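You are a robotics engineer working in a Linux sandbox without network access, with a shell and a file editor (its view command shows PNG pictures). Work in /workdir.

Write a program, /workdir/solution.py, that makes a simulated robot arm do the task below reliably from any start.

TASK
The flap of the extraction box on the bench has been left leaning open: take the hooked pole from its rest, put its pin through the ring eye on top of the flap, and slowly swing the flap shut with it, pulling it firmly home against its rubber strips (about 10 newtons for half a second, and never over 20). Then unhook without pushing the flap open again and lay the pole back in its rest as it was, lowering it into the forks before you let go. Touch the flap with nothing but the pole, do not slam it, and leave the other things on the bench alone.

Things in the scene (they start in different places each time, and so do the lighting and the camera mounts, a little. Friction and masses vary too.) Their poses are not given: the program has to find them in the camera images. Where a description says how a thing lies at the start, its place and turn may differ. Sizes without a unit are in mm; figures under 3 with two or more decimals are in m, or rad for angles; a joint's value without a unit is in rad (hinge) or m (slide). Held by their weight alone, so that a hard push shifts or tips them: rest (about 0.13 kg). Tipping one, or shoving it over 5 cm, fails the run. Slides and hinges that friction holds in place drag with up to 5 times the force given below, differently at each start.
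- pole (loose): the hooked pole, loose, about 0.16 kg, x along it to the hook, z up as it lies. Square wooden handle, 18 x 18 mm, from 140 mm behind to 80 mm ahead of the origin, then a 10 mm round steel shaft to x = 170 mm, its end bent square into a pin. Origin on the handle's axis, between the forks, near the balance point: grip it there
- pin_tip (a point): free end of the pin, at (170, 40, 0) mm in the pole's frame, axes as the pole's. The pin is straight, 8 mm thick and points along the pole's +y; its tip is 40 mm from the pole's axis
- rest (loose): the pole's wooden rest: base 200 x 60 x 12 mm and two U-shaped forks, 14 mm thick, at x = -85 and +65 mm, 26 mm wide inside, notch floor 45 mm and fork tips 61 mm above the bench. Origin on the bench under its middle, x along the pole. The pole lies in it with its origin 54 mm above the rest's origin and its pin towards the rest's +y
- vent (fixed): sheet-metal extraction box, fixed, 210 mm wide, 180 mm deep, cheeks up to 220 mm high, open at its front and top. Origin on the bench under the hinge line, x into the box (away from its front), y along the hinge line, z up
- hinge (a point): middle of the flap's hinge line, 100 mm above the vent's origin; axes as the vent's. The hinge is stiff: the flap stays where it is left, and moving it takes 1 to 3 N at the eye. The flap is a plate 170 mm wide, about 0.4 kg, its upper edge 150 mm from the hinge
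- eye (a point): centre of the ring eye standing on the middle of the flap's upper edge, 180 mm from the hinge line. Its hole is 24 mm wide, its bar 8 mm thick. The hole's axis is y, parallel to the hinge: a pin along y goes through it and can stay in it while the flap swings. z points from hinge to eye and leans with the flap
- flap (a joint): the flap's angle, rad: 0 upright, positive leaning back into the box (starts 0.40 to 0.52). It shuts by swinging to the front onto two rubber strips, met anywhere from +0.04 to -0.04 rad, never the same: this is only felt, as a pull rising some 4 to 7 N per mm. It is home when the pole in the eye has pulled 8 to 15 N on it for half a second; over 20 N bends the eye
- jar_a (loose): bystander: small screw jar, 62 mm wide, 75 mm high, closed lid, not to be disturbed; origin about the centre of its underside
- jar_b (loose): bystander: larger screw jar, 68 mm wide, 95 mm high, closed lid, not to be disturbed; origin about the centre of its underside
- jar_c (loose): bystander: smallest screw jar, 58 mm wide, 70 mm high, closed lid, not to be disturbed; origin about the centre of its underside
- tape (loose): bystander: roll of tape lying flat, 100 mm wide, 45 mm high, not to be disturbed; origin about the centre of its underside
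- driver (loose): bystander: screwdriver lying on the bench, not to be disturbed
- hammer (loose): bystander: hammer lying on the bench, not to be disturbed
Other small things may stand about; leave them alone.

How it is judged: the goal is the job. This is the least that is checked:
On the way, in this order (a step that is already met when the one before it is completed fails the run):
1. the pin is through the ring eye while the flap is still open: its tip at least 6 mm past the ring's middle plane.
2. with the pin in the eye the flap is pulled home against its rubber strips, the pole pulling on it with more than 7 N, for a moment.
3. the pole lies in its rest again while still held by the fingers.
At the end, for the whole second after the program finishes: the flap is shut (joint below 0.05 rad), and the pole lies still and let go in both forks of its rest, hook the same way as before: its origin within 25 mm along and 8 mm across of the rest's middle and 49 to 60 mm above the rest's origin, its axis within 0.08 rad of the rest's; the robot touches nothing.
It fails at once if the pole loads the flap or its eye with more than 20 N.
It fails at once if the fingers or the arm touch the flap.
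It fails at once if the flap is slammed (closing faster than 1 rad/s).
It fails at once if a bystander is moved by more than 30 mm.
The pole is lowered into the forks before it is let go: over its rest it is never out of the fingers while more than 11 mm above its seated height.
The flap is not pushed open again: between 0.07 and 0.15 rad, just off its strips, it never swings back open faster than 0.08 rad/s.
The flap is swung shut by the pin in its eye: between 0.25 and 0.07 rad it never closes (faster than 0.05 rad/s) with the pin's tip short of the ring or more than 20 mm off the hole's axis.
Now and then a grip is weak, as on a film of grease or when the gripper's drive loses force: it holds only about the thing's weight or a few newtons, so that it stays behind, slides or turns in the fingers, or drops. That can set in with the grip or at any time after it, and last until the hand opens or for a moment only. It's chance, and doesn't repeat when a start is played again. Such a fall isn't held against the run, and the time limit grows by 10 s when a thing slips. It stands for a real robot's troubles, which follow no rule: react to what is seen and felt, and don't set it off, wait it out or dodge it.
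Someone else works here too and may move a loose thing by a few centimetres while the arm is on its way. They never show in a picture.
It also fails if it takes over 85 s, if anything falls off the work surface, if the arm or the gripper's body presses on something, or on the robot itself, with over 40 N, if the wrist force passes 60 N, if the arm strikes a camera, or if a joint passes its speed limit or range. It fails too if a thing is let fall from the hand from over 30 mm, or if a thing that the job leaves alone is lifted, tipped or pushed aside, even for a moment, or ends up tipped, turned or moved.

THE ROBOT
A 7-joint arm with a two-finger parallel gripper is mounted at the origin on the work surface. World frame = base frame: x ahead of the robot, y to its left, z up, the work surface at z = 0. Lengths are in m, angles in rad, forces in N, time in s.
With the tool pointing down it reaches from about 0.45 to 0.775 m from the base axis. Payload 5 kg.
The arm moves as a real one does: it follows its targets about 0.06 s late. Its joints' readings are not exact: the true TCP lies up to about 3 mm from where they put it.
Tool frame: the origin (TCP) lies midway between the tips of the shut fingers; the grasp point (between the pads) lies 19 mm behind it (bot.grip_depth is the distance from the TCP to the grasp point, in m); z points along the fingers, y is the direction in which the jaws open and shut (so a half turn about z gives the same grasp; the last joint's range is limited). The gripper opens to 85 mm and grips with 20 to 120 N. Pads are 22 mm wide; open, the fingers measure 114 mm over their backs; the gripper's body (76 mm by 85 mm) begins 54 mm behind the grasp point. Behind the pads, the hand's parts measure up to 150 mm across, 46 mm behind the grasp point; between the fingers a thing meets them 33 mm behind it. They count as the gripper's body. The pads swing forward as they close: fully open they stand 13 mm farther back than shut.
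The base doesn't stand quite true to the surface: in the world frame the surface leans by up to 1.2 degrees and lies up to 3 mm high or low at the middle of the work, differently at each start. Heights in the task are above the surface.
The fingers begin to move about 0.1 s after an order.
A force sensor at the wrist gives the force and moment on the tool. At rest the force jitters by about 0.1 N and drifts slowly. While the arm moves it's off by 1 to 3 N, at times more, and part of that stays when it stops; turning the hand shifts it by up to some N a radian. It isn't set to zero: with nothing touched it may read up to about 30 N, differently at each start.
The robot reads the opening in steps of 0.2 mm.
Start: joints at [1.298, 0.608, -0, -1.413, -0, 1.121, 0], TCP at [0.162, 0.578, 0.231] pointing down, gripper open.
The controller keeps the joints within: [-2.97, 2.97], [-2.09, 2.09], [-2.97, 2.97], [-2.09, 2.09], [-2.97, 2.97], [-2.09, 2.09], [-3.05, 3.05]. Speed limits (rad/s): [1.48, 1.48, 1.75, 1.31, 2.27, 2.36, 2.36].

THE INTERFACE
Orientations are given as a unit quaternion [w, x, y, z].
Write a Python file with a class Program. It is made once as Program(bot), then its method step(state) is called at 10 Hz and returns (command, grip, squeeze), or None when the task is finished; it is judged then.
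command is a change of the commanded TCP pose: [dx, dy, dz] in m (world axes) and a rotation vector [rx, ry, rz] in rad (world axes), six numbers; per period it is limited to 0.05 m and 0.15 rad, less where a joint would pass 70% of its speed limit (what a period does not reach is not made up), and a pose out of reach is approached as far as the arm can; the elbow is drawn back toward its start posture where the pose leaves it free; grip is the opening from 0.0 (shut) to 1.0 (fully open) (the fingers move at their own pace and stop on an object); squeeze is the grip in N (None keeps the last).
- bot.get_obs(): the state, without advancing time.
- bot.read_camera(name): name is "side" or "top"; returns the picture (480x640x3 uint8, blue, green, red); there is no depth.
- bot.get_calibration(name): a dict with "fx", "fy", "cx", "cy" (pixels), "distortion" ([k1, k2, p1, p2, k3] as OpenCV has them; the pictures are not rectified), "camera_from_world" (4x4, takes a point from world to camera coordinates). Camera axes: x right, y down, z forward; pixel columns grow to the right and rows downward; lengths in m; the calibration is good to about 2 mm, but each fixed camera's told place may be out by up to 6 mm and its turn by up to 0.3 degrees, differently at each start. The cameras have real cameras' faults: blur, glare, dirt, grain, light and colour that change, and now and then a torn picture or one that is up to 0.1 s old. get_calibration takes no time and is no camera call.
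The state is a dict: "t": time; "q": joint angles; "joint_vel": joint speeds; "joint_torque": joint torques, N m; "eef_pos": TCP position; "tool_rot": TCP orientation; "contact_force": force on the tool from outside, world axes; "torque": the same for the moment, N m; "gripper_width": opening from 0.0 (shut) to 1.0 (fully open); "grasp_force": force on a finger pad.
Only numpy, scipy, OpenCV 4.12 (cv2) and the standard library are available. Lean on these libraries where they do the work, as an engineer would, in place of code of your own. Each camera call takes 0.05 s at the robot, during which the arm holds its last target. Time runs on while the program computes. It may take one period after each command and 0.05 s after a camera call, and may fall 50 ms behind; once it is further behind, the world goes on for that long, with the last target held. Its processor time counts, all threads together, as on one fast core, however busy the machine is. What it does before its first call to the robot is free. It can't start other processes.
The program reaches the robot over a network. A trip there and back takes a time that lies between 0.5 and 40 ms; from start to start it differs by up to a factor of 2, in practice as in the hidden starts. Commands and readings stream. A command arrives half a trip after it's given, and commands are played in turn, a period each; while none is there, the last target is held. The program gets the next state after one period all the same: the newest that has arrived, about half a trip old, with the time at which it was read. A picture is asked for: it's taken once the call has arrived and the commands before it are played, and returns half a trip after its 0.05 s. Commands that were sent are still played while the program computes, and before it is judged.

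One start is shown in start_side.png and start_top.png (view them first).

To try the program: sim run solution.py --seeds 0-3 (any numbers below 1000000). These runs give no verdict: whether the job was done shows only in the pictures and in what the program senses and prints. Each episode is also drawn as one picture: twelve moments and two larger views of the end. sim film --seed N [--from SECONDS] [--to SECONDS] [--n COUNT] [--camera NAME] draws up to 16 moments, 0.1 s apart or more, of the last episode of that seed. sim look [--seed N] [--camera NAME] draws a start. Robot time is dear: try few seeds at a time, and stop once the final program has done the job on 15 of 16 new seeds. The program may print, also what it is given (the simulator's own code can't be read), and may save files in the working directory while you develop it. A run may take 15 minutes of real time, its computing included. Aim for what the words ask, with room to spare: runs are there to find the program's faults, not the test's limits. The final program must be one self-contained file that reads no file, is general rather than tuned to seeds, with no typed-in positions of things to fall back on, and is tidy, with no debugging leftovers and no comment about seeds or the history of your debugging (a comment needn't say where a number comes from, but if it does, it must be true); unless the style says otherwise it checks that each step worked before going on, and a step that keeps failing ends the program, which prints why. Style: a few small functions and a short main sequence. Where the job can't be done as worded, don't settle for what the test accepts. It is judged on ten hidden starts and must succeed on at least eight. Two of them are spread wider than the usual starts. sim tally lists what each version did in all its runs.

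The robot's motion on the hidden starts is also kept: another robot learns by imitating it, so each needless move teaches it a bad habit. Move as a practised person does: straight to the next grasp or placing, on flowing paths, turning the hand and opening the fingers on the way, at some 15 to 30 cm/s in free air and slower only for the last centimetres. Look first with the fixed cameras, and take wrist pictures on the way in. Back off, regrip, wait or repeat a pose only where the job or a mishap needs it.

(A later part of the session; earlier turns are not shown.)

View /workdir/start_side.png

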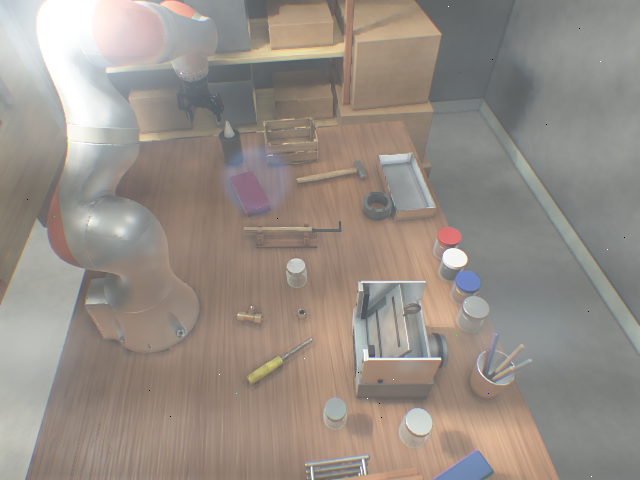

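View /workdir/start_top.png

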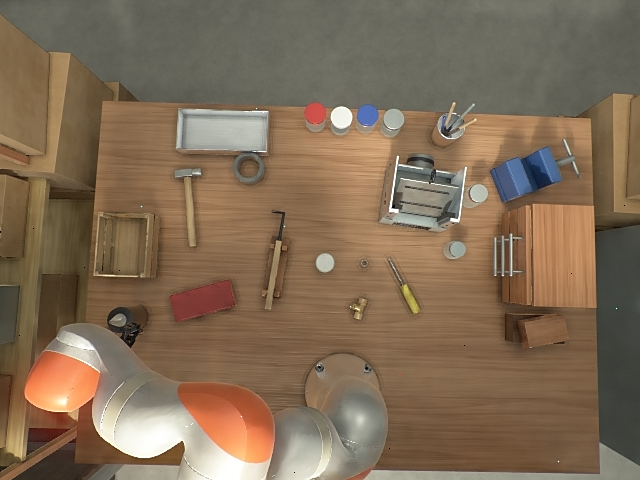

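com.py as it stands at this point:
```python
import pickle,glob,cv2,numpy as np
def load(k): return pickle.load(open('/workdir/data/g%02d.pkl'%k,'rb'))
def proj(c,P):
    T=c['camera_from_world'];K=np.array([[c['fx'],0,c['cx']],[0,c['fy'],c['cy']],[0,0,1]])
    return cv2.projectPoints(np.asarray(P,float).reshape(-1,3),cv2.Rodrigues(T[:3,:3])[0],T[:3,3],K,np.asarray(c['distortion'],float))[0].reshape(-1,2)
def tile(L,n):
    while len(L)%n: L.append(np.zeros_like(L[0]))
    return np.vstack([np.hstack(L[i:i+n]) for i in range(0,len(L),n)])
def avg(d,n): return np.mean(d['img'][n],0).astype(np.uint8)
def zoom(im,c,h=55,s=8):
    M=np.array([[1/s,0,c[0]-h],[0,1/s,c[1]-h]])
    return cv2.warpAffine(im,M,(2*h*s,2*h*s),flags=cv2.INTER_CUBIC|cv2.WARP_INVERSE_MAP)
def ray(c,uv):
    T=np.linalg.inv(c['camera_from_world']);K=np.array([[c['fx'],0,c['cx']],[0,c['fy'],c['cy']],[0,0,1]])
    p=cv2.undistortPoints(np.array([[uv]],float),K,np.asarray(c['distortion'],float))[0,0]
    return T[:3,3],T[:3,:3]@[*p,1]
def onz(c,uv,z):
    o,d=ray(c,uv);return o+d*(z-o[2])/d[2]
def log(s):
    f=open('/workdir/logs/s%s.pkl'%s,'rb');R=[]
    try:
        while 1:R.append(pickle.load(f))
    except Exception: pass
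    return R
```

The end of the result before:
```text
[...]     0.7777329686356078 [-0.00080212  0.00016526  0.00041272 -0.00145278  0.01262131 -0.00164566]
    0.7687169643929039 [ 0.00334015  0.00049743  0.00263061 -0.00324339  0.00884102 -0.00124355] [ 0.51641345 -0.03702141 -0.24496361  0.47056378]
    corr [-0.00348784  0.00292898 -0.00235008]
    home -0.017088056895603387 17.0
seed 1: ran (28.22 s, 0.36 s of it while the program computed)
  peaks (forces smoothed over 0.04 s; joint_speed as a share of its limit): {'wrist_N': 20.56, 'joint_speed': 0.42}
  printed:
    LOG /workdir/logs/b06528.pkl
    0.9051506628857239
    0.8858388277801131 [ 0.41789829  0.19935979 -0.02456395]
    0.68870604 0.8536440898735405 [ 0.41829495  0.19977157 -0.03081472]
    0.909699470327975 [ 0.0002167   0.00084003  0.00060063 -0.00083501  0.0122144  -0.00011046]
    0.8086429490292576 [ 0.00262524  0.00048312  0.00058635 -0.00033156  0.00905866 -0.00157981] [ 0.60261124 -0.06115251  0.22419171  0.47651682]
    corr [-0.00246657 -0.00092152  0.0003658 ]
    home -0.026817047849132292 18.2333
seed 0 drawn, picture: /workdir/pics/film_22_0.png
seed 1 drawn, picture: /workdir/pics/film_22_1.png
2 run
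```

View /workdir/pics/film_22_0.png

```bash
cd /workdir; cat > pl.py <<'E'
from com import *
import sys
np.set_printoptions(precision=1,suppress=True,linewidth=200,floatmode='fixed')
R=log(sys.argv[1]);t0,t1=map(float,sys.argv[2:4]);f0=R[0][0]['contact_force'];m0=R[0][0]['torque'];c=R[0][0]['eef_pos'].copy()
for st,r,p,_ in R:
    if t0<=st['t']<=t1: print('%.2f'%st['t'],st['eef_pos']*1e3,'lag',(c-st['eef_pos'])*1e3,'F',st['contact_force']-f0,'M',((st['torque']-m0)*100).round().astype(int),'w%.1f g%.0f'%(st['gripper_width']*85,st['grasp_force']),'PIC' if p else '')
    if r is not None:c+=r[0][:3]
E
python3 pl.py 0 0 30; python3 -c "
from com import *
L=[]
for s in(0,1):
  P=[p for r in log(s) for p in r[2]][2:]
  L+=[im[100:350,190:490] for _,n,im in P if n=='top']+[im[130:380,200:500] for _,n,im in P if n=='side']
cv2.imwrite('a.png',tile(L,7))"
```

View /workdir/a.png

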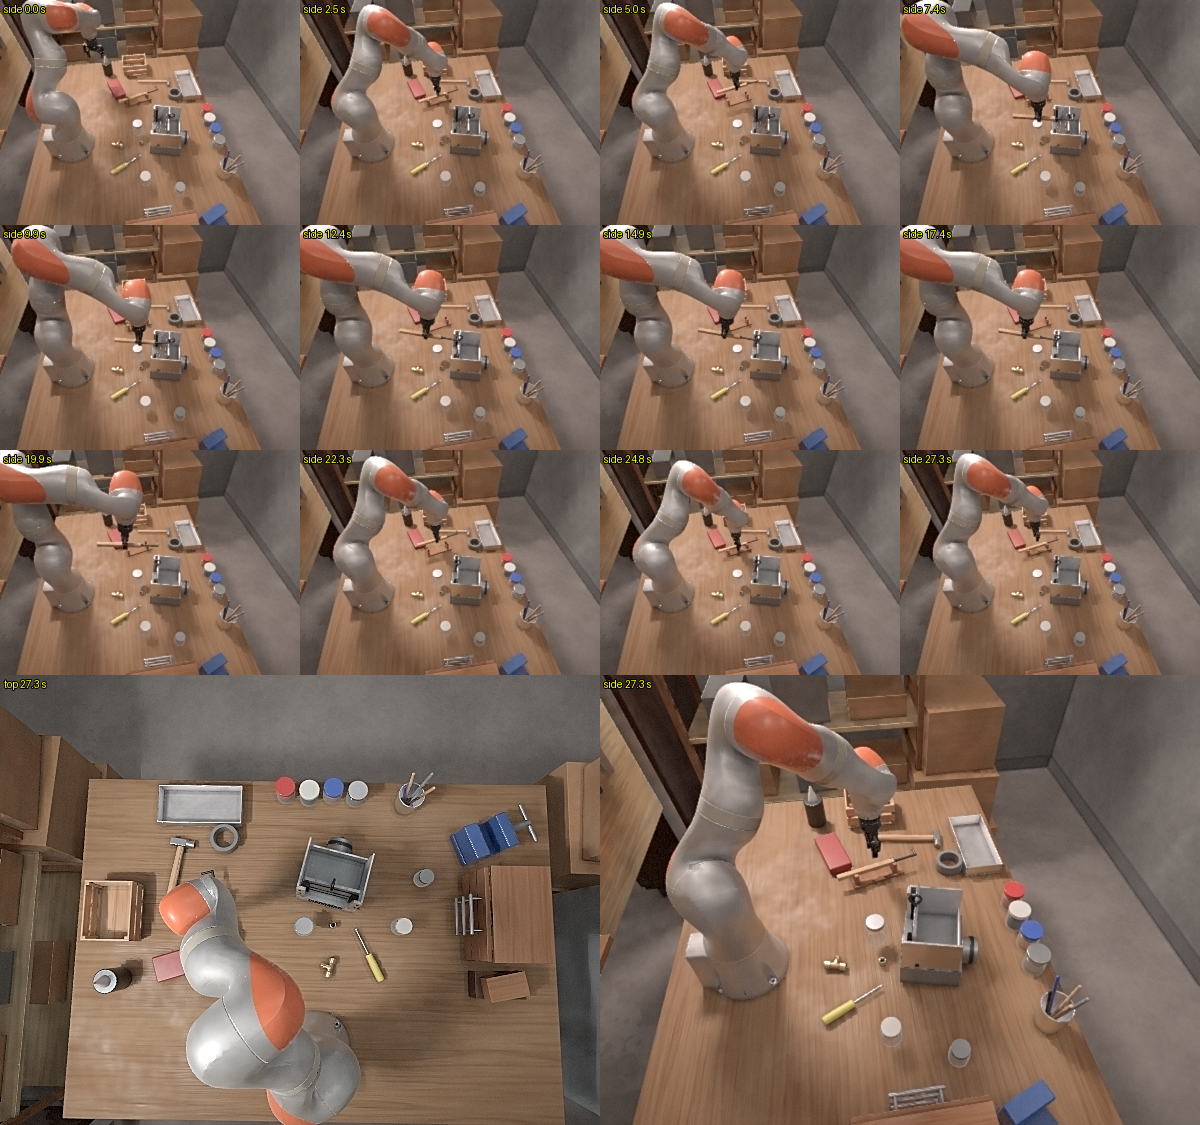

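```text
0.00 [161.7 577.8 231.3] lag [0.0 0.0 0.0] F [0.0 0.0 0.0] M [0 0 0] w85.0 g0 PIC
0.50 [162.8 576.6 231.0] lag [ 3.2 -2.9 -0.5] F [-1.0  0.7  0.1] M [3 4 1] w85.0 g0 
0.60 [168.3 571.4 229.9] lag [ 6.2 -5.9 -1.2] F [-1.6  0.7 -0.0] M [4 6 1] w76.2 g0 
0.70 [178.1 562.0 228.0] lag [ 9.2 -8.9 -1.8] F [-1.9  0.8  0.0] M [4 4 0] w62.3 g0 
0.80 [192.3 548.5 225.2] lag [ 12.2 -11.8  -2.4] F [-1.4  1.2 -0.8] M [1 5 1] w48.0 g0 
0.90 [210.3 531.2 221.7] lag [ 14.1 -13.8  -2.8] F [-1.1  0.0 -0.4] M [1 4 1] w46.7 g0 
1.00 [230.4 512.0 217.7] lag [ 14.1 -13.7  -2.8] F [ 0.3  0.4 -1.0] M [-4  4  1] w46.7 g0 
1.10 [250.4 492.7 213.8] lag [ 14.0 -13.7  -2.8] F [ 0.4  0.1 -0.5] M [-4  3  1] w46.7 g0 
1.20 [270.4 473.6 209.8] lag [ 14.0 -13.7  -2.8] F [ 1.4  1.2 -0.7] M [-6  6  2] w46.7 g0 
1.30 [290.4 454.3 205.8] lag [ 14.0 -13.7  -2.8] F [-1.1 -0.2 -0.4] M [-6  7  3] w46.7 g0 
1.40 [310.4 435.2 201.9] lag [ 14.0 -13.7  -2.8] F [ 0.4  1.7 -0.7] M [-7  9  4] w46.7 g0 
1.50 [330.4 416.0 197.9] lag [ 14.0 -13.7  -2.8] F [ 0.8  1.1 -0.2] M [-5  8  4] w46.7 g0 
1.60 [350.4 396.8 194.0] lag [ 14.0 -13.7  -2.8] F [0.6 1.0 0.1] M [-7  8  4] w46.7 g0 
1.70 [370.3 377.6 190.0] lag [ 14.0 -13.7  -2.8] F [ 0.4 -0.3 -0.3] M [-9 10  4] w46.7 g0 
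1.80 [389.4 359.3 185.0] lag [ 11.5 -11.4  -5.4] F [ 0.6 -0.7  0.2] M [-14   6   4] w46.7 g0 
1.90 [405.0 344.3 176.4] lag [ 9.0 -8.9 -7.9] F [ 1.7 -1.3  0.6] M [-14   7   5] w46.7 g0 
2.00 [417.0 332.8 164.4] lag [  6.4  -6.4 -10.2] F [ 1.1 -1.1  0.4] M [-13   7   6] w46.7 g0 
2.10 [425.3 324.8 149.2] lag [  3.7  -3.8 -12.2] F [ 0.9 -1.0  1.0] M [-14   7   5] w46.7 g0 
2.20 [429.6 320.6 131.6] lag [  0.7  -0.8 -13.1] F [ 0.2 -1.3  0.3] M [-14   7   5] w46.7 g0 
2.30 [430.4 319.7 114.2] lag [ -0.1   0.1 -10.5] F [ 0.6  0.3 -0.2] M [-9 10  6] w46.7 g0 
2.40 [430.2 319.7 100.5] lag [ 0.0  0.1 -7.4] F [ 0.4 -0.4 -1.5] M [-9 11  4] w46.7 g0 
2.50 [430.0 319.7  91.7] lag [ 0.1  0.1 -3.2] F [ 0.3 -0.7 -1.5] M [-12  10   5] w46.7 g0 
2.60 [430.0 319.8  88.3] lag [ 0.1  0.1 -0.2] F [ 0.7 -0.6 -0.7] M [-11   9   5] w46.7 g0 PIC
2.85 [430.3 320.0  86.3] lag [-0.2 -0.0 -4.6] F [ 0.9 -1.1  1.2] M [-11  10   5] w46.7 g0 
2.95 [430.2 320.2  78.9] lag [-0.2  0.1 -7.2] F [ 1.1 -0.3  1.1] M [-9  8  5] w46.7 g0 
3.05 [430.0 320.3  68.8] lag [-0.1  0.1 -7.1] F [ 1.0 -1.0  0.4] M [-11   9   4] w46.7 g0 
3.15 [429.9 320.5  58.8] lag [-0.1  0.2 -7.1] F [ 0.8 -0.6 -0.6] M [-11   9   5] w46.7 g0 
3.25 [429.8 320.8  48.9] lag [-0.1  0.2 -6.7] F [ 0.7 -0.8  0.3] M [-11  11   5] w46.7 g0 
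3.35 [429.6 320.9  41.2] lag [ 0.1  0.1 -2.4] F [ 0.2 -1.1 -0.9] M [-11  11   5] w46.7 g0 
3.45 [429.6 320.9  38.5] lag [ 0.1  0.1 -0.3] F [ 0.2 -0.5 -0.4] M [-9 11  5] w46.7 g0 
3.55 [429.6 321.0  38.2] lag [0.0 0.0 0.0] F [ 0.3 -0.3 -0.0] M [-8 12  4] w46.7 g0 
3.65 [429.7 321.0  38.2] lag [0.0 0.0 0.0] F [ 0.1 -0.2 -0.2] M [-10  12   5] w37.2 g0 
3.75 [429.7 321.0  38.2] lag [0.0 0.0 0.0] F [ 0.4 -0.2 -0.2] M [-22   8   6] w22.4 g1 
3.85 [429.8 321.1  38.4] lag [-0.2 -0.1 -0.2] F [-0.2 -0.5  7.3] M [-11  21  12] w16.7 g78 
3.95 [429.8 321.2  38.4] lag [-0.1 -0.1 -0.2] F [-0.2 -0.5  7.5] M [-10  24  12] w16.7 g78 
4.05 [429.8 321.1  38.4] lag [-0.1 -0.1 -0.2] F [-0.3 -0.5  7.4] M [-7 24 12] w16.7 g78 
4.15 [429.8 321.2  38.4] lag [-0.1 -0.1 -0.2] F [-0.5 -0.2  7.7] M [-7 25 11] w16.7 g78 
4.25 [429.8 321.2  38.4] lag [-0.1 -0.1 -0.2] F [-0.3 -0.2  7.7] M [-6 27 11] w16.7 g78 PIC
4.50 [429.5 321.0  39.9] lag [0.2 0.0 4.3] F [ 0.3 -0.6 -3.3] M [-12  20   5] w16.7 g78 
4.60 [429.5 320.9  47.0] lag [0.2 0.1 7.2] F [ 0.9 -0.2 -2.8] M [-12  18   5] w16.7 g78 
4.70 [429.5 320.8  58.7] lag [ 0.2  0.2 11.5] F [ 0.3 -1.2 -2.8] M [-11  18   5] w16.7 g78 
4.80 [429.5 320.9  76.4] lag [ 0.2  0.1 15.8] F [ 0.2 -0.8 -3.8] M [-11  18   6] w16.7 g78 
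4.90 [429.6 321.0  99.3] lag [ 0.1  0.0 17.9] F [ 1.2 -1.1 -2.3] M [-12  16   5] w16.7 g78 
5.00 [429.7 321.1 124.4] lag [-0.0 -0.0 17.8] F [ 1.4 -1.1 -2.2] M [-12  16   5] w16.7 g78 
5.10 [429.7 321.1 149.4] lag [-0.0 -0.1 17.8] F [-0.6 -0.2 -3.3] M [-10  17   7] w16.7 g78 
5.20 [429.7 321.1 174.4] lag [-0.1 -0.0 17.8] F [ 0.9 -1.5 -3.2] M [-11  15   5] w16.7 g78 
5.30 [429.7 321.1 199.4] lag [-0.0 -0.1 17.8] F [ 1.6 -0.7 -2.8] M [-10  15   5] w16.7 g78 
5.40 [429.7 321.1 224.4] lag [-0.1 -0.1 17.8] F [-0.1  0.3 -3.6] M [-12  16   6] w16.7 g78 
5.50 [429.7 319.8 248.3] lag [-0.2 -3.3 14.9] F [-0.2 -0.1 -1.3] M [-5 16  7] w16.7 g78 
5.60 [429.5 314.1 268.2] lag [-0.3 -6.4 12.0] F [ 0.4  0.8 -0.7] M [-4 17  5] w16.7 g78 
5.70 [429.2 304.0 283.8] lag [-0.3 -9.4  8.9] F [ 0.8  0.0 -0.8] M [-6 17  5] w16.7 g78 
5.80 [428.8 289.7 295.2] lag [ -0.4 -12.2   5.8] F [ 1.2  0.2 -0.8] M [-5 19  7] w16.7 g78 
5.90 [428.3 271.3 302.2] lag [ -0.6 -15.0   2.6] F [ 0.5 -1.3 -0.0] M [-7 19  8] w16.7 g78 
6.00 [427.7 249.1 304.5] lag [ -0.7 -17.7  -0.7] F [ 2.0  1.1 -0.3] M [-5 19  8] w16.7 g78 
6.10 [426.9 224.1 303.5] lag [ -0.7 -17.6  -0.8] F [ 1.1  0.3 -1.2] M [-9 21  7] w16.7 g78 
6.20 [426.1 199.1 302.5] lag [ -0.6 -17.6  -0.7] F [ 0.6 -0.7 -1.4] M [-9 21  7] w16.7 g78 
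6.30 [425.3 174.1 301.4] lag [ -0.7 -17.6  -0.7] F [-0.5 -1.7 -1.8] M [-10  24  10] w16.7 g78 
6.40 [424.6 149.2 300.3] lag [ -0.7 -17.6  -0.7] F [ 0.3 -0.5 -2.6] M [-8 22  8] w16.7 g78 
6.50 [423.8 124.2 299.3] lag [ -0.7 -17.6  -0.7] F [-0.8 -1.1 -2.5] M [-10  23   9] w16.7 g78 
6.60 [423.1  99.3 298.2] lag [ -0.7 -17.6  -0.7] F [ 0.2 -1.5 -2.2] M [-7 24  9] w16.7 g78 
6.70 [422.3  74.3 297.1] lag [ -0.7 -17.6  -0.7] F [ 2.5 -0.8 -1.0] M [-7 24  9] w16.7 g78 
6.80 [421.6  49.3 296.1] lag [ -0.6 -17.6  -0.7] F [ 0.2 -1.0 -2.4] M [-5 24 10] w16.7 g78 
6.90 [420.8  24.4 295.0] lag [ -0.6 -17.6  -0.7] F [ 0.1 -0.9  0.2] M [-8 23  9] w16.7 g78 
7.00 [420.0  -0.6 294.0] lag [ -0.7 -17.7  -0.7] F [ 0.7 -0.6 -1.6] M [-7 27  9] w16.7 g78 
7.10 [419.3 -25.4 292.9] lag [ -0.6 -17.4  -0.7] F [ 1.0 -0.2 -1.0] M [-8 26  9] w16.7 g78 
7.20 [418.5 -48.8 291.9] lag [ -0.5 -14.6  -0.6] F [ 0.3 -1.1 -1.8] M [-9 24  9] w16.7 g78 
7.30 [418.0 -68.2 289.9] lag [ -0.4 -11.2  -3.2] F [ 0.7 -2.0 -1.7] M [-14  24  10] w16.7 g78 
7.40 [417.5 -82.7 284.4] lag [-0.3 -7.6 -5.5] F [ 0.5 -1.5 -0.4] M [-12  24   8] w16.7 g78 
7.50 [417.2 -91.9 275.9] lag [-0.1 -3.7 -7.1] F [ 0.7 -1.5 -1.0] M [-12  24  10] w16.7 g78 
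7.60 [417.0 -95.6 265.5] lag [ 0.0  0.5 -7.8] F [ 0.8 -1.7 -2.1] M [-14  26   9] w16.7 g78 
7.70 [417.1 -93.2 254.7] lag [ 0.2  4.6 -6.9] F [ 0.5 -1.5 -2.6] M [-13  26   8] w16.7 g78 
7.80 [417.2 -86.3 246.3] lag [ 0.3  5.8 -3.4] F [ 0.8 -0.8 -2.6] M [-10  26  11] w16.7 g78 
7.90 [417.4 -79.7 242.3] lag [ 0.2  2.1 -1.2] F [ 0.7  0.6 -2.1] M [-2 26  9] w16.7 g78 
8.00 [417.5 -77.4 240.9] lag [ 0.1  0.3 -0.1] F [ 0.4 -0.6 -2.0] M [-6 27 12] w16.7 g78 
8.10 [417.5 -77.1 240.7] lag [0.1 0.0 0.1] F [ 0.9 -0.7 -1.7] M [-8 25  9] w16.7 g78 
8.20 [417.5 -77.1 240.7] lag [ 0.1 -0.0  0.1] F [ 0.8 -1.0 -1.8] M [-7 25 10] w16.7 g78 PIC
8.45 [417.4 -75.9 240.5] lag [-0.4  2.7 -0.5] F [ 0.4 -1.6 -1.3] M [-13  24  11] w16.7 g78 
8.55 [416.8 -72.1 239.6] lag [-0.3  2.8 -0.5] F [ 0.7 -1.0 -2.1] M [-9 25 10] w16.7 g78 
8.65 [416.3 -68.6 238.8] lag [-0.2  2.1 -0.4] F [ 0.5 -1.9 -2.3] M [-11  27  11] w16.7 g78 
8.75 [416.2 -65.5 238.4] lag [0.6 2.0 0.1] F [ 0.9 -0.8 -2.1] M [-9 26  8] w16.7 g78 
8.85 [416.9 -62.6 238.4] lag [0.6 2.1 0.1] F [ 0.3 -0.7 -2.2] M [-9 25 11] w16.7 g78 
8.95 [417.7 -59.7 238.5] lag [0.6 2.1 0.1] F [-0.3 -1.5 -2.0] M [-9 26 11] w16.7 g78 
9.05 [418.4 -56.8 238.5] lag [0.6 2.1 0.1] F [-0.0 -1.7 -2.0] M [-10  25   8] w16.7 g78 
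9.15 [419.1 -53.9 238.5] lag [0.6 2.1 0.1] F [ 0.8 -1.0 -1.8] M [-9 25  9] w16.7 g78 
9.25 [419.8 -51.1 238.6] lag [0.6 2.1 0.1] F [ 0.5 -1.3 -1.6] M [-11  27   7] w16.7 g78 
9.35 [420.6 -48.1 238.6] lag [0.6 2.0 0.1] F [ 1.2 -1.0 -2.1] M [-9 23  9] w16.7 g78 
9.45 [421.3 -45.3 238.6] lag [0.6 2.1 0.1] F [ 0.5 -1.2 -1.8] M [-11  26   9] w16.7 g78 
9.55 [422.0 -42.3 238.7] lag [0.5 1.9 0.1] F [ 0.7 -1.1 -2.2] M [-10  25  10] w16.7 g78 
9.65 [422.6 -40.2 238.7] lag [0.2 0.6 0.1] F [ 0.7 -1.3 -1.7] M [-7 25 10] w16.7 g78 
9.75 [422.7 -39.5 238.7] lag [0.1 0.2 0.1] F [ 0.5 -1.6 -1.9] M [-10  25  10] w16.7 g78 
9.85 [422.8 -39.2 238.7] lag [ 0.1 -0.0  0.1] F [ 0.8 -1.4 -1.6] M [-11  25   9] w16.7 g78 
9.95 [422.8 -39.3 238.7] lag [0.1 0.1 0.1] F [ 0.6 -1.5 -1.7] M [-11  26  10] w16.7 g78 PIC
10.20 [422.5 -39.1 238.8] lag [-0.6  0.1  0.4] F [ 0.6 -1.5 -2.0] M [-12  24   9] w16.7 g78 
10.30 [421.5 -38.9 239.4] lag [-0.9  0.2  0.5] F [ 0.8 -1.7 -1.7] M [-10  24   8] w16.7 g78 
10.40 [420.0 -38.6 240.1] lag [-1.2  0.3  0.7] F [ 0.6 -0.8 -1.8] M [-8 24  8] w16.7 g78 
10.50 [417.9 -38.0 241.2] lag [-1.8  0.4  1.0] F [ 0.9 -0.9 -1.6] M [-9 24 10] w16.7 g78 
10.60 [415.4 -37.4 242.6] lag [-2.9  0.7  1.2] F [ 8.3 -2.3 -2.9] M [-28 -92   2] w16.7 g78 
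10.70 [411.7 -36.4 244.4] lag [-3.3  0.7  1.2] F [ 8.1 -2.0 -2.7] M [-25 -83   4] w16.7 g78 
10.80 [407.5 -35.5 246.6] lag [-3.4  0.8  2.3] F [ 6.4 -2.5 -3.5] M [-24 -79   4] w16.7 g78 
10.90 [403.3 -34.5 249.9] lag [-3.4  0.8  2.3] F [ 7.6 -2.3 -3.9] M [-27 -75   0] w16.7 g78 
11.00 [399.0 -33.4 253.2] lag [-3.4  0.8  2.2] F [ 7.3 -2.3 -4.2] M [-33 -80  -4] w16.7 g78 
11.10 [394.6 -32.4 256.8] lag [-3.4  0.8  3.4] F [ 6.5 -3.1 -4.4] M [-36 -79  -5] w16.7 g78 
11.20 [390.3 -31.4 261.1] lag [-3.5  0.9  2.1] F [ 6.5 -1.9 -3.6] M [-39 -91  -6] w16.7 g78 
11.30 [386.0 -30.3 264.0] lag [-3.5  0.8  2.0] F [ 6.2 -2.8 -3.1] M [-38 -93  -8] w16.7 g78 
11.40 [381.7 -29.2 266.8] lag [-3.5  0.9  1.9] F [ 6.8 -2.7 -3.3] M [-42 -98  -9] w16.7 g78 
11.50 [377.3 -28.2 269.5] lag [-3.5  0.8  1.8] F [ 6.6 -2.5 -4.1] M [ -43 -104   -9] w16.7 g78 
11.60 [373.0 -27.1 272.1] lag [-3.5  0.9  1.7] F [ 6.3 -2.4 -2.5] M [ -43 -110   -9] w16.7 g78 
11.70 [368.6 -26.1 274.6] lag [-3.5  0.9  1.7] F [ 6.6 -2.8 -2.5] M [ -44 -114  -10] w16.7 g78 
11.80 [364.2 -25.0 277.5] lag [-3.4  0.8  2.8] F [ 6.5 -2.1 -2.9] M [ -42 -115   -8] w16.7 g78 
11.90 [360.2 -24.0 280.9] lag [-3.2  0.8  1.5] F [ 7.5 -2.7 -2.8] M [ -43 -117   -9] w16.7 g78 
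12.00 [356.6 -23.1 283.0] lag [-2.3  0.6  1.4] F [ 6.4 -2.8 -3.5] M [ -48 -114  -12] w16.7 g78 
12.10 [354.2 -22.6 284.5] lag [-1.8  0.5  0.1] F [ 6.5 -2.6 -3.0] M [ -49 -116  -13] w16.7 g78 
12.20 [352.3 -22.1 284.6] lag [-1.4  0.3  0.0] F [ 6.4 -2.5 -2.9] M [ -48 -115  -12] w16.7 g78 
12.30 [351.0 -21.8 285.2] lag [-0.9  0.2  1.2] F [ 5.6 -1.6 -3.6] M [ -41 -116   -7] w16.7 g78 
12.40 [350.3 -21.6 286.4] lag [-0.9  0.2  0.0] F [ 6.1 -2.2 -2.7] M [ -49 -117  -11] w16.7 g78 
12.50 [349.8 -21.5 286.5] lag [-0.6  0.2  0.0] F [ 6.4 -2.2 -2.9] M [ -48 -117  -12] w16.7 g78 
12.60 [349.5 -21.4 286.5] lag [-0.6  0.2  0.0] F [ 6.7 -2.1 -2.9] M [ -47 -117  -12] w16.7 g78 
12.70 [349.2 -21.3 286.5] lag [-0.6  0.1  0.0] F [ 6.5 -2.2 -3.1] M [ -47 -117  -12] w16.7 g78 
12.80 [349.0 -21.3 286.5] lag [-0.6  0.1  0.0] F [ 6.5 -2.0 -2.9] M [ -49 -119  -11] w16.7 g78 
12.90 [348.7 -21.2 286.5] lag [-0.6  0.2 -0.0] F [ 6.5 -2.1 -2.9] M [ -48 -118  -11] w16.7 g78 
13.00 [348.5 -21.2 286.5] lag [-0.6  0.2 -0.0] F [ 6.6 -2.5 -3.0] M [ -50 -117  -13] w16.7 g78 
13.10 [348.2 -21.1 286.5] lag [-0.6  0.1 -0.0] F [ 6.7 -2.2 -3.1] M [ -48 -119  -12] w16.7 g78 
13.20 [348.0 -21.0 286.5] lag [-0.6  0.1  0.0] F [ 6.6 -2.3 -2.8] M [ -49 -117  -11] w16.7 g78 
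13.30 [347.7 -20.9 287.1] lag [-0.4  0.1  1.2] F [ 6.4 -2.4 -3.6] M [ -43 -121   -8] w16.7 g78 
13.40 [347.7 -21.0 288.3] lag [-0.6  0.2  0.0] F [ 6.2 -2.5 -2.8] M [ -52 -118  -12] w16.7 g78 
13.50 [347.4 -20.9 288.3] lag [-0.6  0.1  0.0] F [ 5.8 -2.2 -3.1] M [ -49 -116  -11] w16.7 g78 
13.60 [347.1 -20.8 288.3] lag [-0.6  0.2  0.0] F [ 5.8 -2.3 -3.1] M [ -48 -117  -10] w16.7 g78 
13.70 [346.8 -20.7 288.3] lag [-0.6  0.1  0.0] F [ 6.1 -2.3 -3.1] M [ -47 -119  -11] w16.7 g78 
13.80 [346.5 -20.7 288.3] lag [-0.6  0.1  0.0] F [ 6.0 -2.4 -3.0] M [ -45 -119   -8] w16.7 g78 
13.90 [346.3 -20.6 288.3] lag [-0.6  0.1  0.0] F [ 6.0 -2.2 -2.9] M [ -46 -118  -10] w16.7 g78 
14.00 [346.0 -20.5 288.3] lag [-0.6  0.1  0.0] F [ 6.1 -2.1 -2.8] M [ -49 -119  -12] w16.7 g78 
14.10 [345.7 -20.5 288.3] lag [-0.6  0.1  0.0] F [ 5.9 -2.1 -2.7] M [ -48 -116  -11] w16.7 g78 
14.20 [345.4 -20.4 288.3] lag [-0.6  0.1  0.0] F [ 6.1 -2.1 -3.0] M [ -46 -118  -12] w16.7 g78 
14.30 [345.2 -20.3 288.3] lag [-0.6  0.1  0.0] F [ 6.0 -2.1 -3.0] M [ -49 -118  -11] w16.7 g78 
14.40 [344.9 -20.3 288.3] lag [-0.6  0.1  0.0] F [ 6.2 -2.5 -3.1] M [ -49 -118  -11] w16.7 g78 
14.50 [344.6 -20.2 288.4] lag [-0.6  0.1  0.0] F [ 6.1 -2.2 -2.9] M [ -48 -117  -11] w16.7 g78 
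14.60 [344.3 -20.1 288.9] lag [-0.4  0.1  1.2] F [ 5.9 -1.9 -3.3] M [ -43 -120   -6] w16.7 g78 
14.70 [344.3 -20.1 290.1] lag [-0.7  0.2  0.0] F [ 6.7 -2.5 -3.2] M [ -52 -122  -13] w16.7 g78 
14.80 [343.9 -20.1 290.1] lag [-0.6  0.2  0.0] F [ 6.2 -2.5 -3.5] M [ -52 -121  -15] w16.7 g78 
14.90 [343.7 -20.0 290.1] lag [-0.6  0.1  0.0] F [ 6.2 -2.5 -3.4] M [ -52 -121  -14] w16.7 g78 
15.00 [343.4 -19.9 290.1] lag [-0.6  0.1  0.0] F [ 6.2 -2.2 -3.5] M [ -46 -122   -9] w16.7 g78 
15.10 [343.2 -19.8 290.1] lag [-0.6  0.1  0.0] F [ 6.4 -2.0 -3.2] M [ -47 -119  -10] w16.7 g78 
15.20 [342.9 -19.8 290.1] lag [-0.6  0.2  0.0] F [ 6.1 -2.5 -3.2] M [ -47 -121  -10] w16.7 g78 
15.30 [342.6 -19.7 290.1] lag [-0.6  0.1  0.0] F [ 6.3 -2.4 -3.3] M [ -47 -120  -12] w16.7 g78 
15.40 [342.4 -19.7 290.1] lag [-0.6  0.2  0.0] F [ 6.2 -2.5 -3.3] M [ -48 -121  -10] w16.7 g78 
15.50 [342.1 -19.6 290.1] lag [-0.6  0.1  0.0] F [ 6.2 -2.6 -3.3] M [ -48 -121   -9] w16.7 g78 
15.60 [341.9 -19.5 290.1] lag [-0.6  0.1  0.0] F [ 6.2 -2.8 -3.2] M [ -47 -121   -8] w16.7 g78 
15.70 [341.6 -19.5 290.1] lag [-0.6  0.1  0.0] F [ 6.4 -2.4 -3.2] M [ -50 -121  -12] w16.7 g78 
15.80 [341.4 -19.4 290.1] lag [-0.6  0.1  0.0] F [ 6.4 -2.2 -3.4] M [ -48 -120  -11] w16.7 g78 
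15.90 [341.1 -19.4 290.6] lag [-0.4  0.1  1.2] F [ 6.2 -2.0 -3.7] M [ -45 -121  -11] w16.7 g78 
16.00 [341.0 -19.3 291.8] lag [-0.6  0.2  0.0] F [ 6.8 -2.2 -3.0] M [ -51 -125  -13] w16.7 g78 
16.10 [340.9 -19.3 291.8] lag [-0.7  0.2  0.0] F [ 9.2 -2.5 -3.8] M [ -59 -176  -17] w16.7 g78 
16.20 [340.8 -19.3 291.8] lag [-0.8  0.2 -0.0] F [10.5 -2.8 -4.5] M [ -63 -206  -18] w16.7 g78 
16.30 [340.7 -19.2 291.9] lag [-0.8  0.2 -0.0] F [11.3 -2.9 -4.7] M [ -66 -219  -19] w16.7 g78 
16.40 [340.7 -19.2 291.9] lag [-0.8  0.2 -0.0] F [11.3 -2.9 -4.6] M [ -66 -224  -18] w16.7 g78 
16.50 [340.7 -19.2 291.9] lag [-0.8  0.2 -0.0] F [11.5 -2.8 -4.7] M [ -66 -226  -20] w16.7 g78 
16.60 [340.7 -19.2 291.9] lag [-0.8  0.2 -0.0] F [11.6 -2.9 -4.4] M [ -67 -227  -18] w16.7 g78 
16.70 [340.7 -19.2 291.9] lag [-0.8  0.2 -0.0] F [11.6 -2.9 -4.6] M [ -65 -229  -17] w16.7 g78 
16.80 [340.7 -19.2 291.9] lag [-0.8  0.2 -0.0] F [11.7 -2.8 -4.4] M [ -66 -228  -19] w16.7 g78 
16.90 [340.7 -19.2 291.9] lag [-0.8  0.2 -0.0] F [11.7 -2.7 -4.6] M [ -65 -228  -20] w16.7 g78 
17.00 [340.7 -19.2 291.9] lag [-0.8  0.2 -0.0] F [11.6 -2.9 -4.5] M [ -65 -227  -18] w16.7 g78 
17.10 [341.0 -19.3 291.5] lag [ 0.6 -0.2 -0.8] F [ 4.2 -1.5 -2.5] M [-38 -73  -6] w16.7 g78 
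17.20 [342.0 -19.6 290.3] lag [ 1.1 -0.3 -0.8] F [ 0.7 -1.0 -2.3] M [-16  -8   4] w16.7 g78 
17.30 [343.6 -20.0 289.2] lag [ 1.2 -0.3 -0.8] F [ 0.2 -0.9 -2.2] M [-17  -8   5] w16.7 g78 
17.40 [345.2 -20.4 288.1] lag [ 1.2 -0.3 -0.8] F [ 0.2 -1.2 -2.2] M [-18  -6   3] w16.7 g78 
17.50 [346.5 -20.7 287.1] lag [ 0.6 -0.1 -0.3] F [ 0.3 -1.5 -2.4] M [-20  -6   5] w16.7 g78 
17.60 [347.1 -20.8 286.6] lag [ 0.3 -0.1 -0.1] F [ 0.2 -1.3 -2.9] M [-17  -5   4] w16.7 g78 
17.70 [347.4 -20.9 286.5] lag [ 0.0 -0.0  0.1] F [ 0.2 -1.3 -2.6] M [-18  -4   6] w16.7 g78 
17.80 [347.4 -20.9 286.5] lag [0.1 0.0 0.1] F [ 0.1 -1.0 -2.6] M [-19  -5   5] w16.7 g78 
17.90 [347.4 -20.9 286.5] lag [0.0 0.0 0.0] F [ 0.1 -1.1 -2.5] M [-18  -5   4] w16.7 g78 
18.00 [347.0 -22.3 286.6] lag [-0.8 -3.4  0.3] F [ 0.2  0.5 -2.3] M [-11  -6   4] w16.7 g78 
18.10 [345.9 -27.1 287.0] lag [-0.8 -3.5  0.3] F [ 0.2 -1.1 -2.0] M [-17  -6   5] w16.7 g78 
18.20 [344.7 -32.0 287.4] lag [-0.8 -3.4  0.3] F [ 0.1 -1.6 -2.8] M [-16  -8   4] w16.7 g78 
18.30 [343.5 -36.8 287.8] lag [-0.8 -3.4  0.3] F [ 1.5 -1.1 -1.8] M [-18  -8   4] w16.7 g78 
18.40 [342.3 -41.7 288.2] lag [-0.8 -3.4  0.3] F [ 0.9 -0.7 -1.9] M [-18 -10   4] w16.7 g78 
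18.50 [341.1 -46.5 288.6] lag [-0.8 -3.4  0.3] F [ 0.4 -1.0 -2.0] M [-17  -9   4] w16.7 g78 
18.60 [340.0 -51.4 289.0] lag [-0.8 -3.4  0.3] F [ 0.0 -0.4 -2.2] M [-18 -10   4] w16.7 g78 
18.70 [339.0 -55.4 289.4] lag [-0.3 -1.5  0.2] F [ 0.7 -1.4 -2.3] M [-21  -9   4] w16.7 g78 
18.80 [338.5 -57.2 289.5] lag [-0.1 -0.6  0.1] F [ 0.4 -0.6 -2.3] M [-18  -8   3] w16.7 g78 PIC
19.06 [338.2 -58.0 291.4] lag [ 0.1 -0.4  4.3] F [ 0.7 -1.1 -3.2] M [-19 -12   2] w16.7 g78 
19.16 [338.1 -58.3 299.1] lag [ 0.1 -0.1  8.6] F [-0.3 -1.1 -2.8] M [-18 -10   6] w16.7 g78 
19.26 [338.2 -58.3 312.0] lag [ 0.1  0.2 10.7] F [-0.4 -1.0 -3.0] M [-18  -9   4] w16.7 g78 
19.36 [338.3 -58.1 327.0] lag [ 0.0  0.2 10.7] F [ 0.1 -1.7 -3.9] M [-19  -8   5] w16.7 g78 
19.46 [338.9 -56.3 341.2] lag [0.8 3.8 8.6] F [ 0.2 -1.7 -1.8] M [-23 -10   3] w16.7 g78 
19.56 [340.5 -49.6 352.3] lag [1.6 7.4 6.3] F [ 1.0 -2.2 -1.9] M [-22  -8   3] w16.7 g78 
19.66 [343.3 -37.9 360.1] lag [ 2.5 10.8  3.9] F [-0.1 -0.9 -1.6] M [-21  -3   5] w16.7 g78 
19.76 [347.4 -21.4 364.6] lag [ 3.2 14.2  1.5] F [ 0.0 -2.3 -1.3] M [-23  -3   5] w16.7 g78 
19.86 [352.6  -0.3 365.7] lag [ 3.9 17.3 -0.9] F [-0.0 -2.7 -2.5] M [-21  -2   5] w16.7 g78 
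19.96 [358.3  24.0 364.3] lag [ 4.0 17.3 -0.9] F [ 0.7 -1.4 -1.1] M [-15  -1   4] w16.7 g78 
20.06 [364.1  48.3 362.9] lag [ 4.0 17.3 -0.9] F [ 0.9 -1.0 -3.5] M [-12   1   5] w16.7 g78 
20.16 [370.0  72.6 361.6] lag [ 4.0 17.3 -0.9] F [ 0.7 -2.6 -1.6] M [-15   3   6] w16.7 g78 
20.26 [375.8  96.8 360.2] lag [ 4.0 17.3 -0.9] F [ 1.0 -1.2 -1.5] M [-14   5   5] w16.7 g78 
20.36 [381.7 121.1 358.9] lag [ 4.0 17.3 -0.9] F [-0.4 -1.4 -2.7] M [-15   7   5] w16.7 g78 
20.46 [387.5 145.4 357.5] lag [ 4.0 17.3 -0.9] F [ 0.1 -0.5 -2.1] M [-12  10   5] w16.7 g78 
20.56 [393.3 169.6 356.2] lag [ 4.0 17.3 -0.9] F [ 0.8 -0.4 -2.3] M [-12  12   4] w16.7 g78 
20.66 [399.2 193.9 354.8] lag [ 4.0 17.3 -0.9] F [ 1.1 -1.2 -2.7] M [-12  11   5] w16.7 g78 
20.76 [405.0 218.2 353.5] lag [ 4.0 17.3 -1.0] F [-0.4 -0.8 -3.5] M [-12  15   5] w16.7 g78 
20.86 [410.9 242.4 352.1] lag [ 4.1 17.3 -1.0] F [ 0.8 -1.2 -1.7] M [-13  17   5] w16.7 g78 
20.96 [416.7 266.7 350.8] lag [ 4.0 17.3 -1.0] F [ 1.0 -1.2 -1.5] M [-12  14   5] w16.7 g78 
21.06 [422.3 290.0 348.1] lag [ 3.4 14.4 -4.1] F [ 0.4 -0.6 -1.2] M [-6 15  6] w16.7 g78 
21.16 [426.9 309.1 341.1] lag [ 2.7 11.4 -7.1] F [ 1.2  0.2 -0.7] M [-6 16  6] w16.7 g78 
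21.26 [430.4 324.1 329.9] lag [ 2.0  8.3 -9.9] F [ 1.9  0.2 -0.8] M [-5 16  5] w16.7 g78 
21.36 [433.0 334.6 314.8] lag [  1.2   5.1 -12.6] F [0.6 0.6 0.1] M [-5 14  6] w16.7 g78 
21.46 [434.4 340.6 295.9] lag [  0.4   1.7 -15.1] F [ 0.2  0.6 -1.3] M [-5 16  4] w16.7 g78 
21.56 [434.7 341.9 273.5] lag [ -0.5  -1.8 -17.4] F [-0.0  1.0 -2.2] M [-5 14  6] w16.7 g78 
21.66 [434.2 339.5 248.8] lag [ -0.5  -2.0 -17.5] F [ 0.3  0.8 -2.4] M [-8 15  4] w16.7 g78 
21.76 [433.5 336.8 223.9] lag [ -0.5  -1.9 -17.5] F [ 1.0  0.5 -0.9] M [-10  17   4] w16.7 g78 
21.86 [432.9 334.2 199.1] lag [ -0.5  -1.9 -17.5] F [ 1.4 -1.1 -0.8] M [-12  17   6] w16.7 g78 
21.96 [432.3 331.6 174.2] lag [ -0.5  -1.9 -17.5] F [ 1.0  0.9 -1.7] M [-10  19   5] w16.7 g78 
22.06 [431.7 329.0 149.5] lag [ -0.5  -1.8 -17.2] F [ 0.6 -0.8 -1.5] M [-12  17   5] w16.7 g78 
22.16 [430.9 326.5 126.1] lag [ -0.3  -1.4 -14.4] F [-0.3 -0.1 -3.4] M [-14  19   5] w16.7 g78 
22.26 [430.4 324.4 106.7] lag [ -0.2  -1.1 -11.6] F [-0.0 -0.8 -1.8] M [-13  18   6] w16.7 g78 
22.36 [430.0 322.8  91.3] lag [-0.1 -0.8 -8.7] F [ 0.1  0.6 -2.5] M [-11  17   6] w16.7 g78 
22.46 [429.7 321.7  80.6] lag [ 0.1 -0.3 -4.5] F [ 0.2 -0.1 -2.9] M [-12  18   5] w16.7 g78 
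22.56 [429.5 321.1  75.3] lag [ 0.2  0.0 -1.2] F [ 0.6 -0.9 -2.6] M [-13  17   5] w16.7 g78 
22.66 [429.6 321.0  73.7] lag [ 0.1  0.0 -0.5] F [ 0.4 -0.6 -2.0] M [-13  17   5] w16.7 g78 PIC
22.91 [429.7 321.0  72.3] lag [-0.0  0.0 -2.1] F [ 0.6 -0.1 -0.9] M [-11  15   5] w16.7 g78 
23.01 [429.6 321.0  69.3] lag [ 0.0  0.0 -2.1] F [ 0.0 -0.3 -1.4] M [-11  16   6] w16.7 g78 
23.11 [429.6 321.0  66.3] lag [ 0.1  0.1 -2.1] F [ 0.3 -0.5 -1.6] M [-13  16   4] w16.7 g78 
23.21 [429.6 321.0  63.3] lag [ 0.1  0.1 -2.1] F [ 0.2  0.2 -1.7] M [-9 17  4] w16.7 g78 
23.31 [429.6 321.0  60.3] lag [ 0.0  0.1 -2.1] F [ 0.4 -0.0 -1.9] M [-11  17   5] w16.7 g78 
23.41 [429.6 321.0  57.3] lag [ 0.1  0.0 -2.1] F [ 0.6 -0.4 -1.7] M [-10  17   5] w16.7 g78 
23.51 [429.6 321.0  54.3] lag [ 0.1  0.1 -2.1] F [ 0.5  0.3 -1.8] M [-10  16   4] w16.7 g78 
23.61 [429.6 321.0  51.3] lag [ 0.1  0.1 -2.1] F [ 0.8 -0.7 -2.2] M [-12  16   5] w16.7 g78 
23.71 [429.6 321.0  48.3] lag [ 0.1  0.0 -2.1] F [-0.0 -0.8 -1.5] M [-11  17   5] w16.7 g78 
23.81 [429.6 321.0  45.3] lag [ 0.1  0.0 -2.1] F [ 1.0 -0.3 -1.9] M [-11  15   4] w16.7 g78 
23.91 [429.6 321.0  42.3] lag [ 0.1  0.0 -2.1] F [ 0.8 -0.6 -1.9] M [-10  17   6] w16.7 g78 
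24.01 [429.6 320.9  39.7] lag [ 0.1  0.1 -0.9] F [ 0.2 -0.4 -2.2] M [-12  17   5] w16.7 g78 
24.11 [429.6 320.9  38.5] lag [ 0.1  0.1 -0.3] F [ 0.7 -0.4 -0.0] M [-13  15   5] w16.7 g78 
24.21 [429.7 321.0  38.4] lag [-0.0 -0.0 -0.2] F [-2.3 -2.6 14.0] M [-49  73   5] w16.7 g80 
24.31 [429.7 321.1  38.5] lag [-0.0 -0.0 -0.2] F [-2.1 -2.6 12.6] M [-47  71   4] w16.7 g80 
24.41 [429.7 321.0  38.5] lag [-0.0 -0.0 -0.2] F [-2.0 -2.4 12.6] M [-48  69   6] w16.7 g80 
24.51 [429.7 321.1  38.4] lag [-0.0 -0.0 -0.2] F [-1.9 -2.8 12.6] M [-49  66   3] w16.7 g80 
24.61 [429.7 321.0  38.3] lag [-0.0  0.0 -0.0] F [ 1.1 -0.3  0.1] M [-9 10  5] w26.2 g0 
24.71 [429.7 321.0  38.2] lag [0.0 0.0 0.0] F [ 0.8 -0.4 -0.1] M [-9 10  5] w41.0 g0 
24.81 [429.7 321.0  38.2] lag [0.0 0.0 0.0] F [ 0.7 -0.3 -0.1] M [-9  9  5] w46.7 g0 
24.91 [429.7 321.0  38.2] lag [-0.0  0.0  0.0] F [ 0.6 -0.3  0.0] M [-8 10  4] w46.7 g0 
25.01 [429.5 320.9  39.9] lag [0.1 0.1 4.3] F [ 0.3 -1.1 -1.2] M [-9 10  4] w46.7 g0 
25.11 [429.5 320.9  47.6] lag [0.2 0.1 8.6] F [ 0.7 -0.4 -1.9] M [-10  10   5] w46.7 g0 
25.21 [429.5 320.9  61.3] lag [ 0.1  0.1 12.9] F [ 1.1 -1.2 -0.4] M [-9 11  5] w46.7 g0 
25.31 [429.7 321.0  79.9] lag [-0.0  0.0 14.1] F [ 0.6 -0.5  0.1] M [-7 10  5] w46.7 g0 
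25.41 [429.8 321.1  98.5] lag [-0.1 -0.1 11.1] F [0.5 0.8 0.3] M [-8 10  6] w46.7 g0 
25.51 [429.8 321.1 113.1] lag [-0.1 -0.1  8.1] F [ 1.0 -1.2  0.5] M [-9 13  5] w46.7 g0 
25.61 [429.9 321.1 122.9] lag [-0.2 -0.1  3.8] F [ 1.2 -0.7  0.5] M [-9  8  4] w46.7 g0 
25.71 [429.8 321.1 127.2] lag [-0.1 -0.1  0.6] F [ 0.2 -0.4  0.9] M [-9 11  6] w46.7 g0 
25.81 [429.7 321.0 128.0] lag [-0.0 -0.0  0.3] F [ 0.5 -0.4  0.3] M [-9 11  5] w46.7 g0 PIC
```

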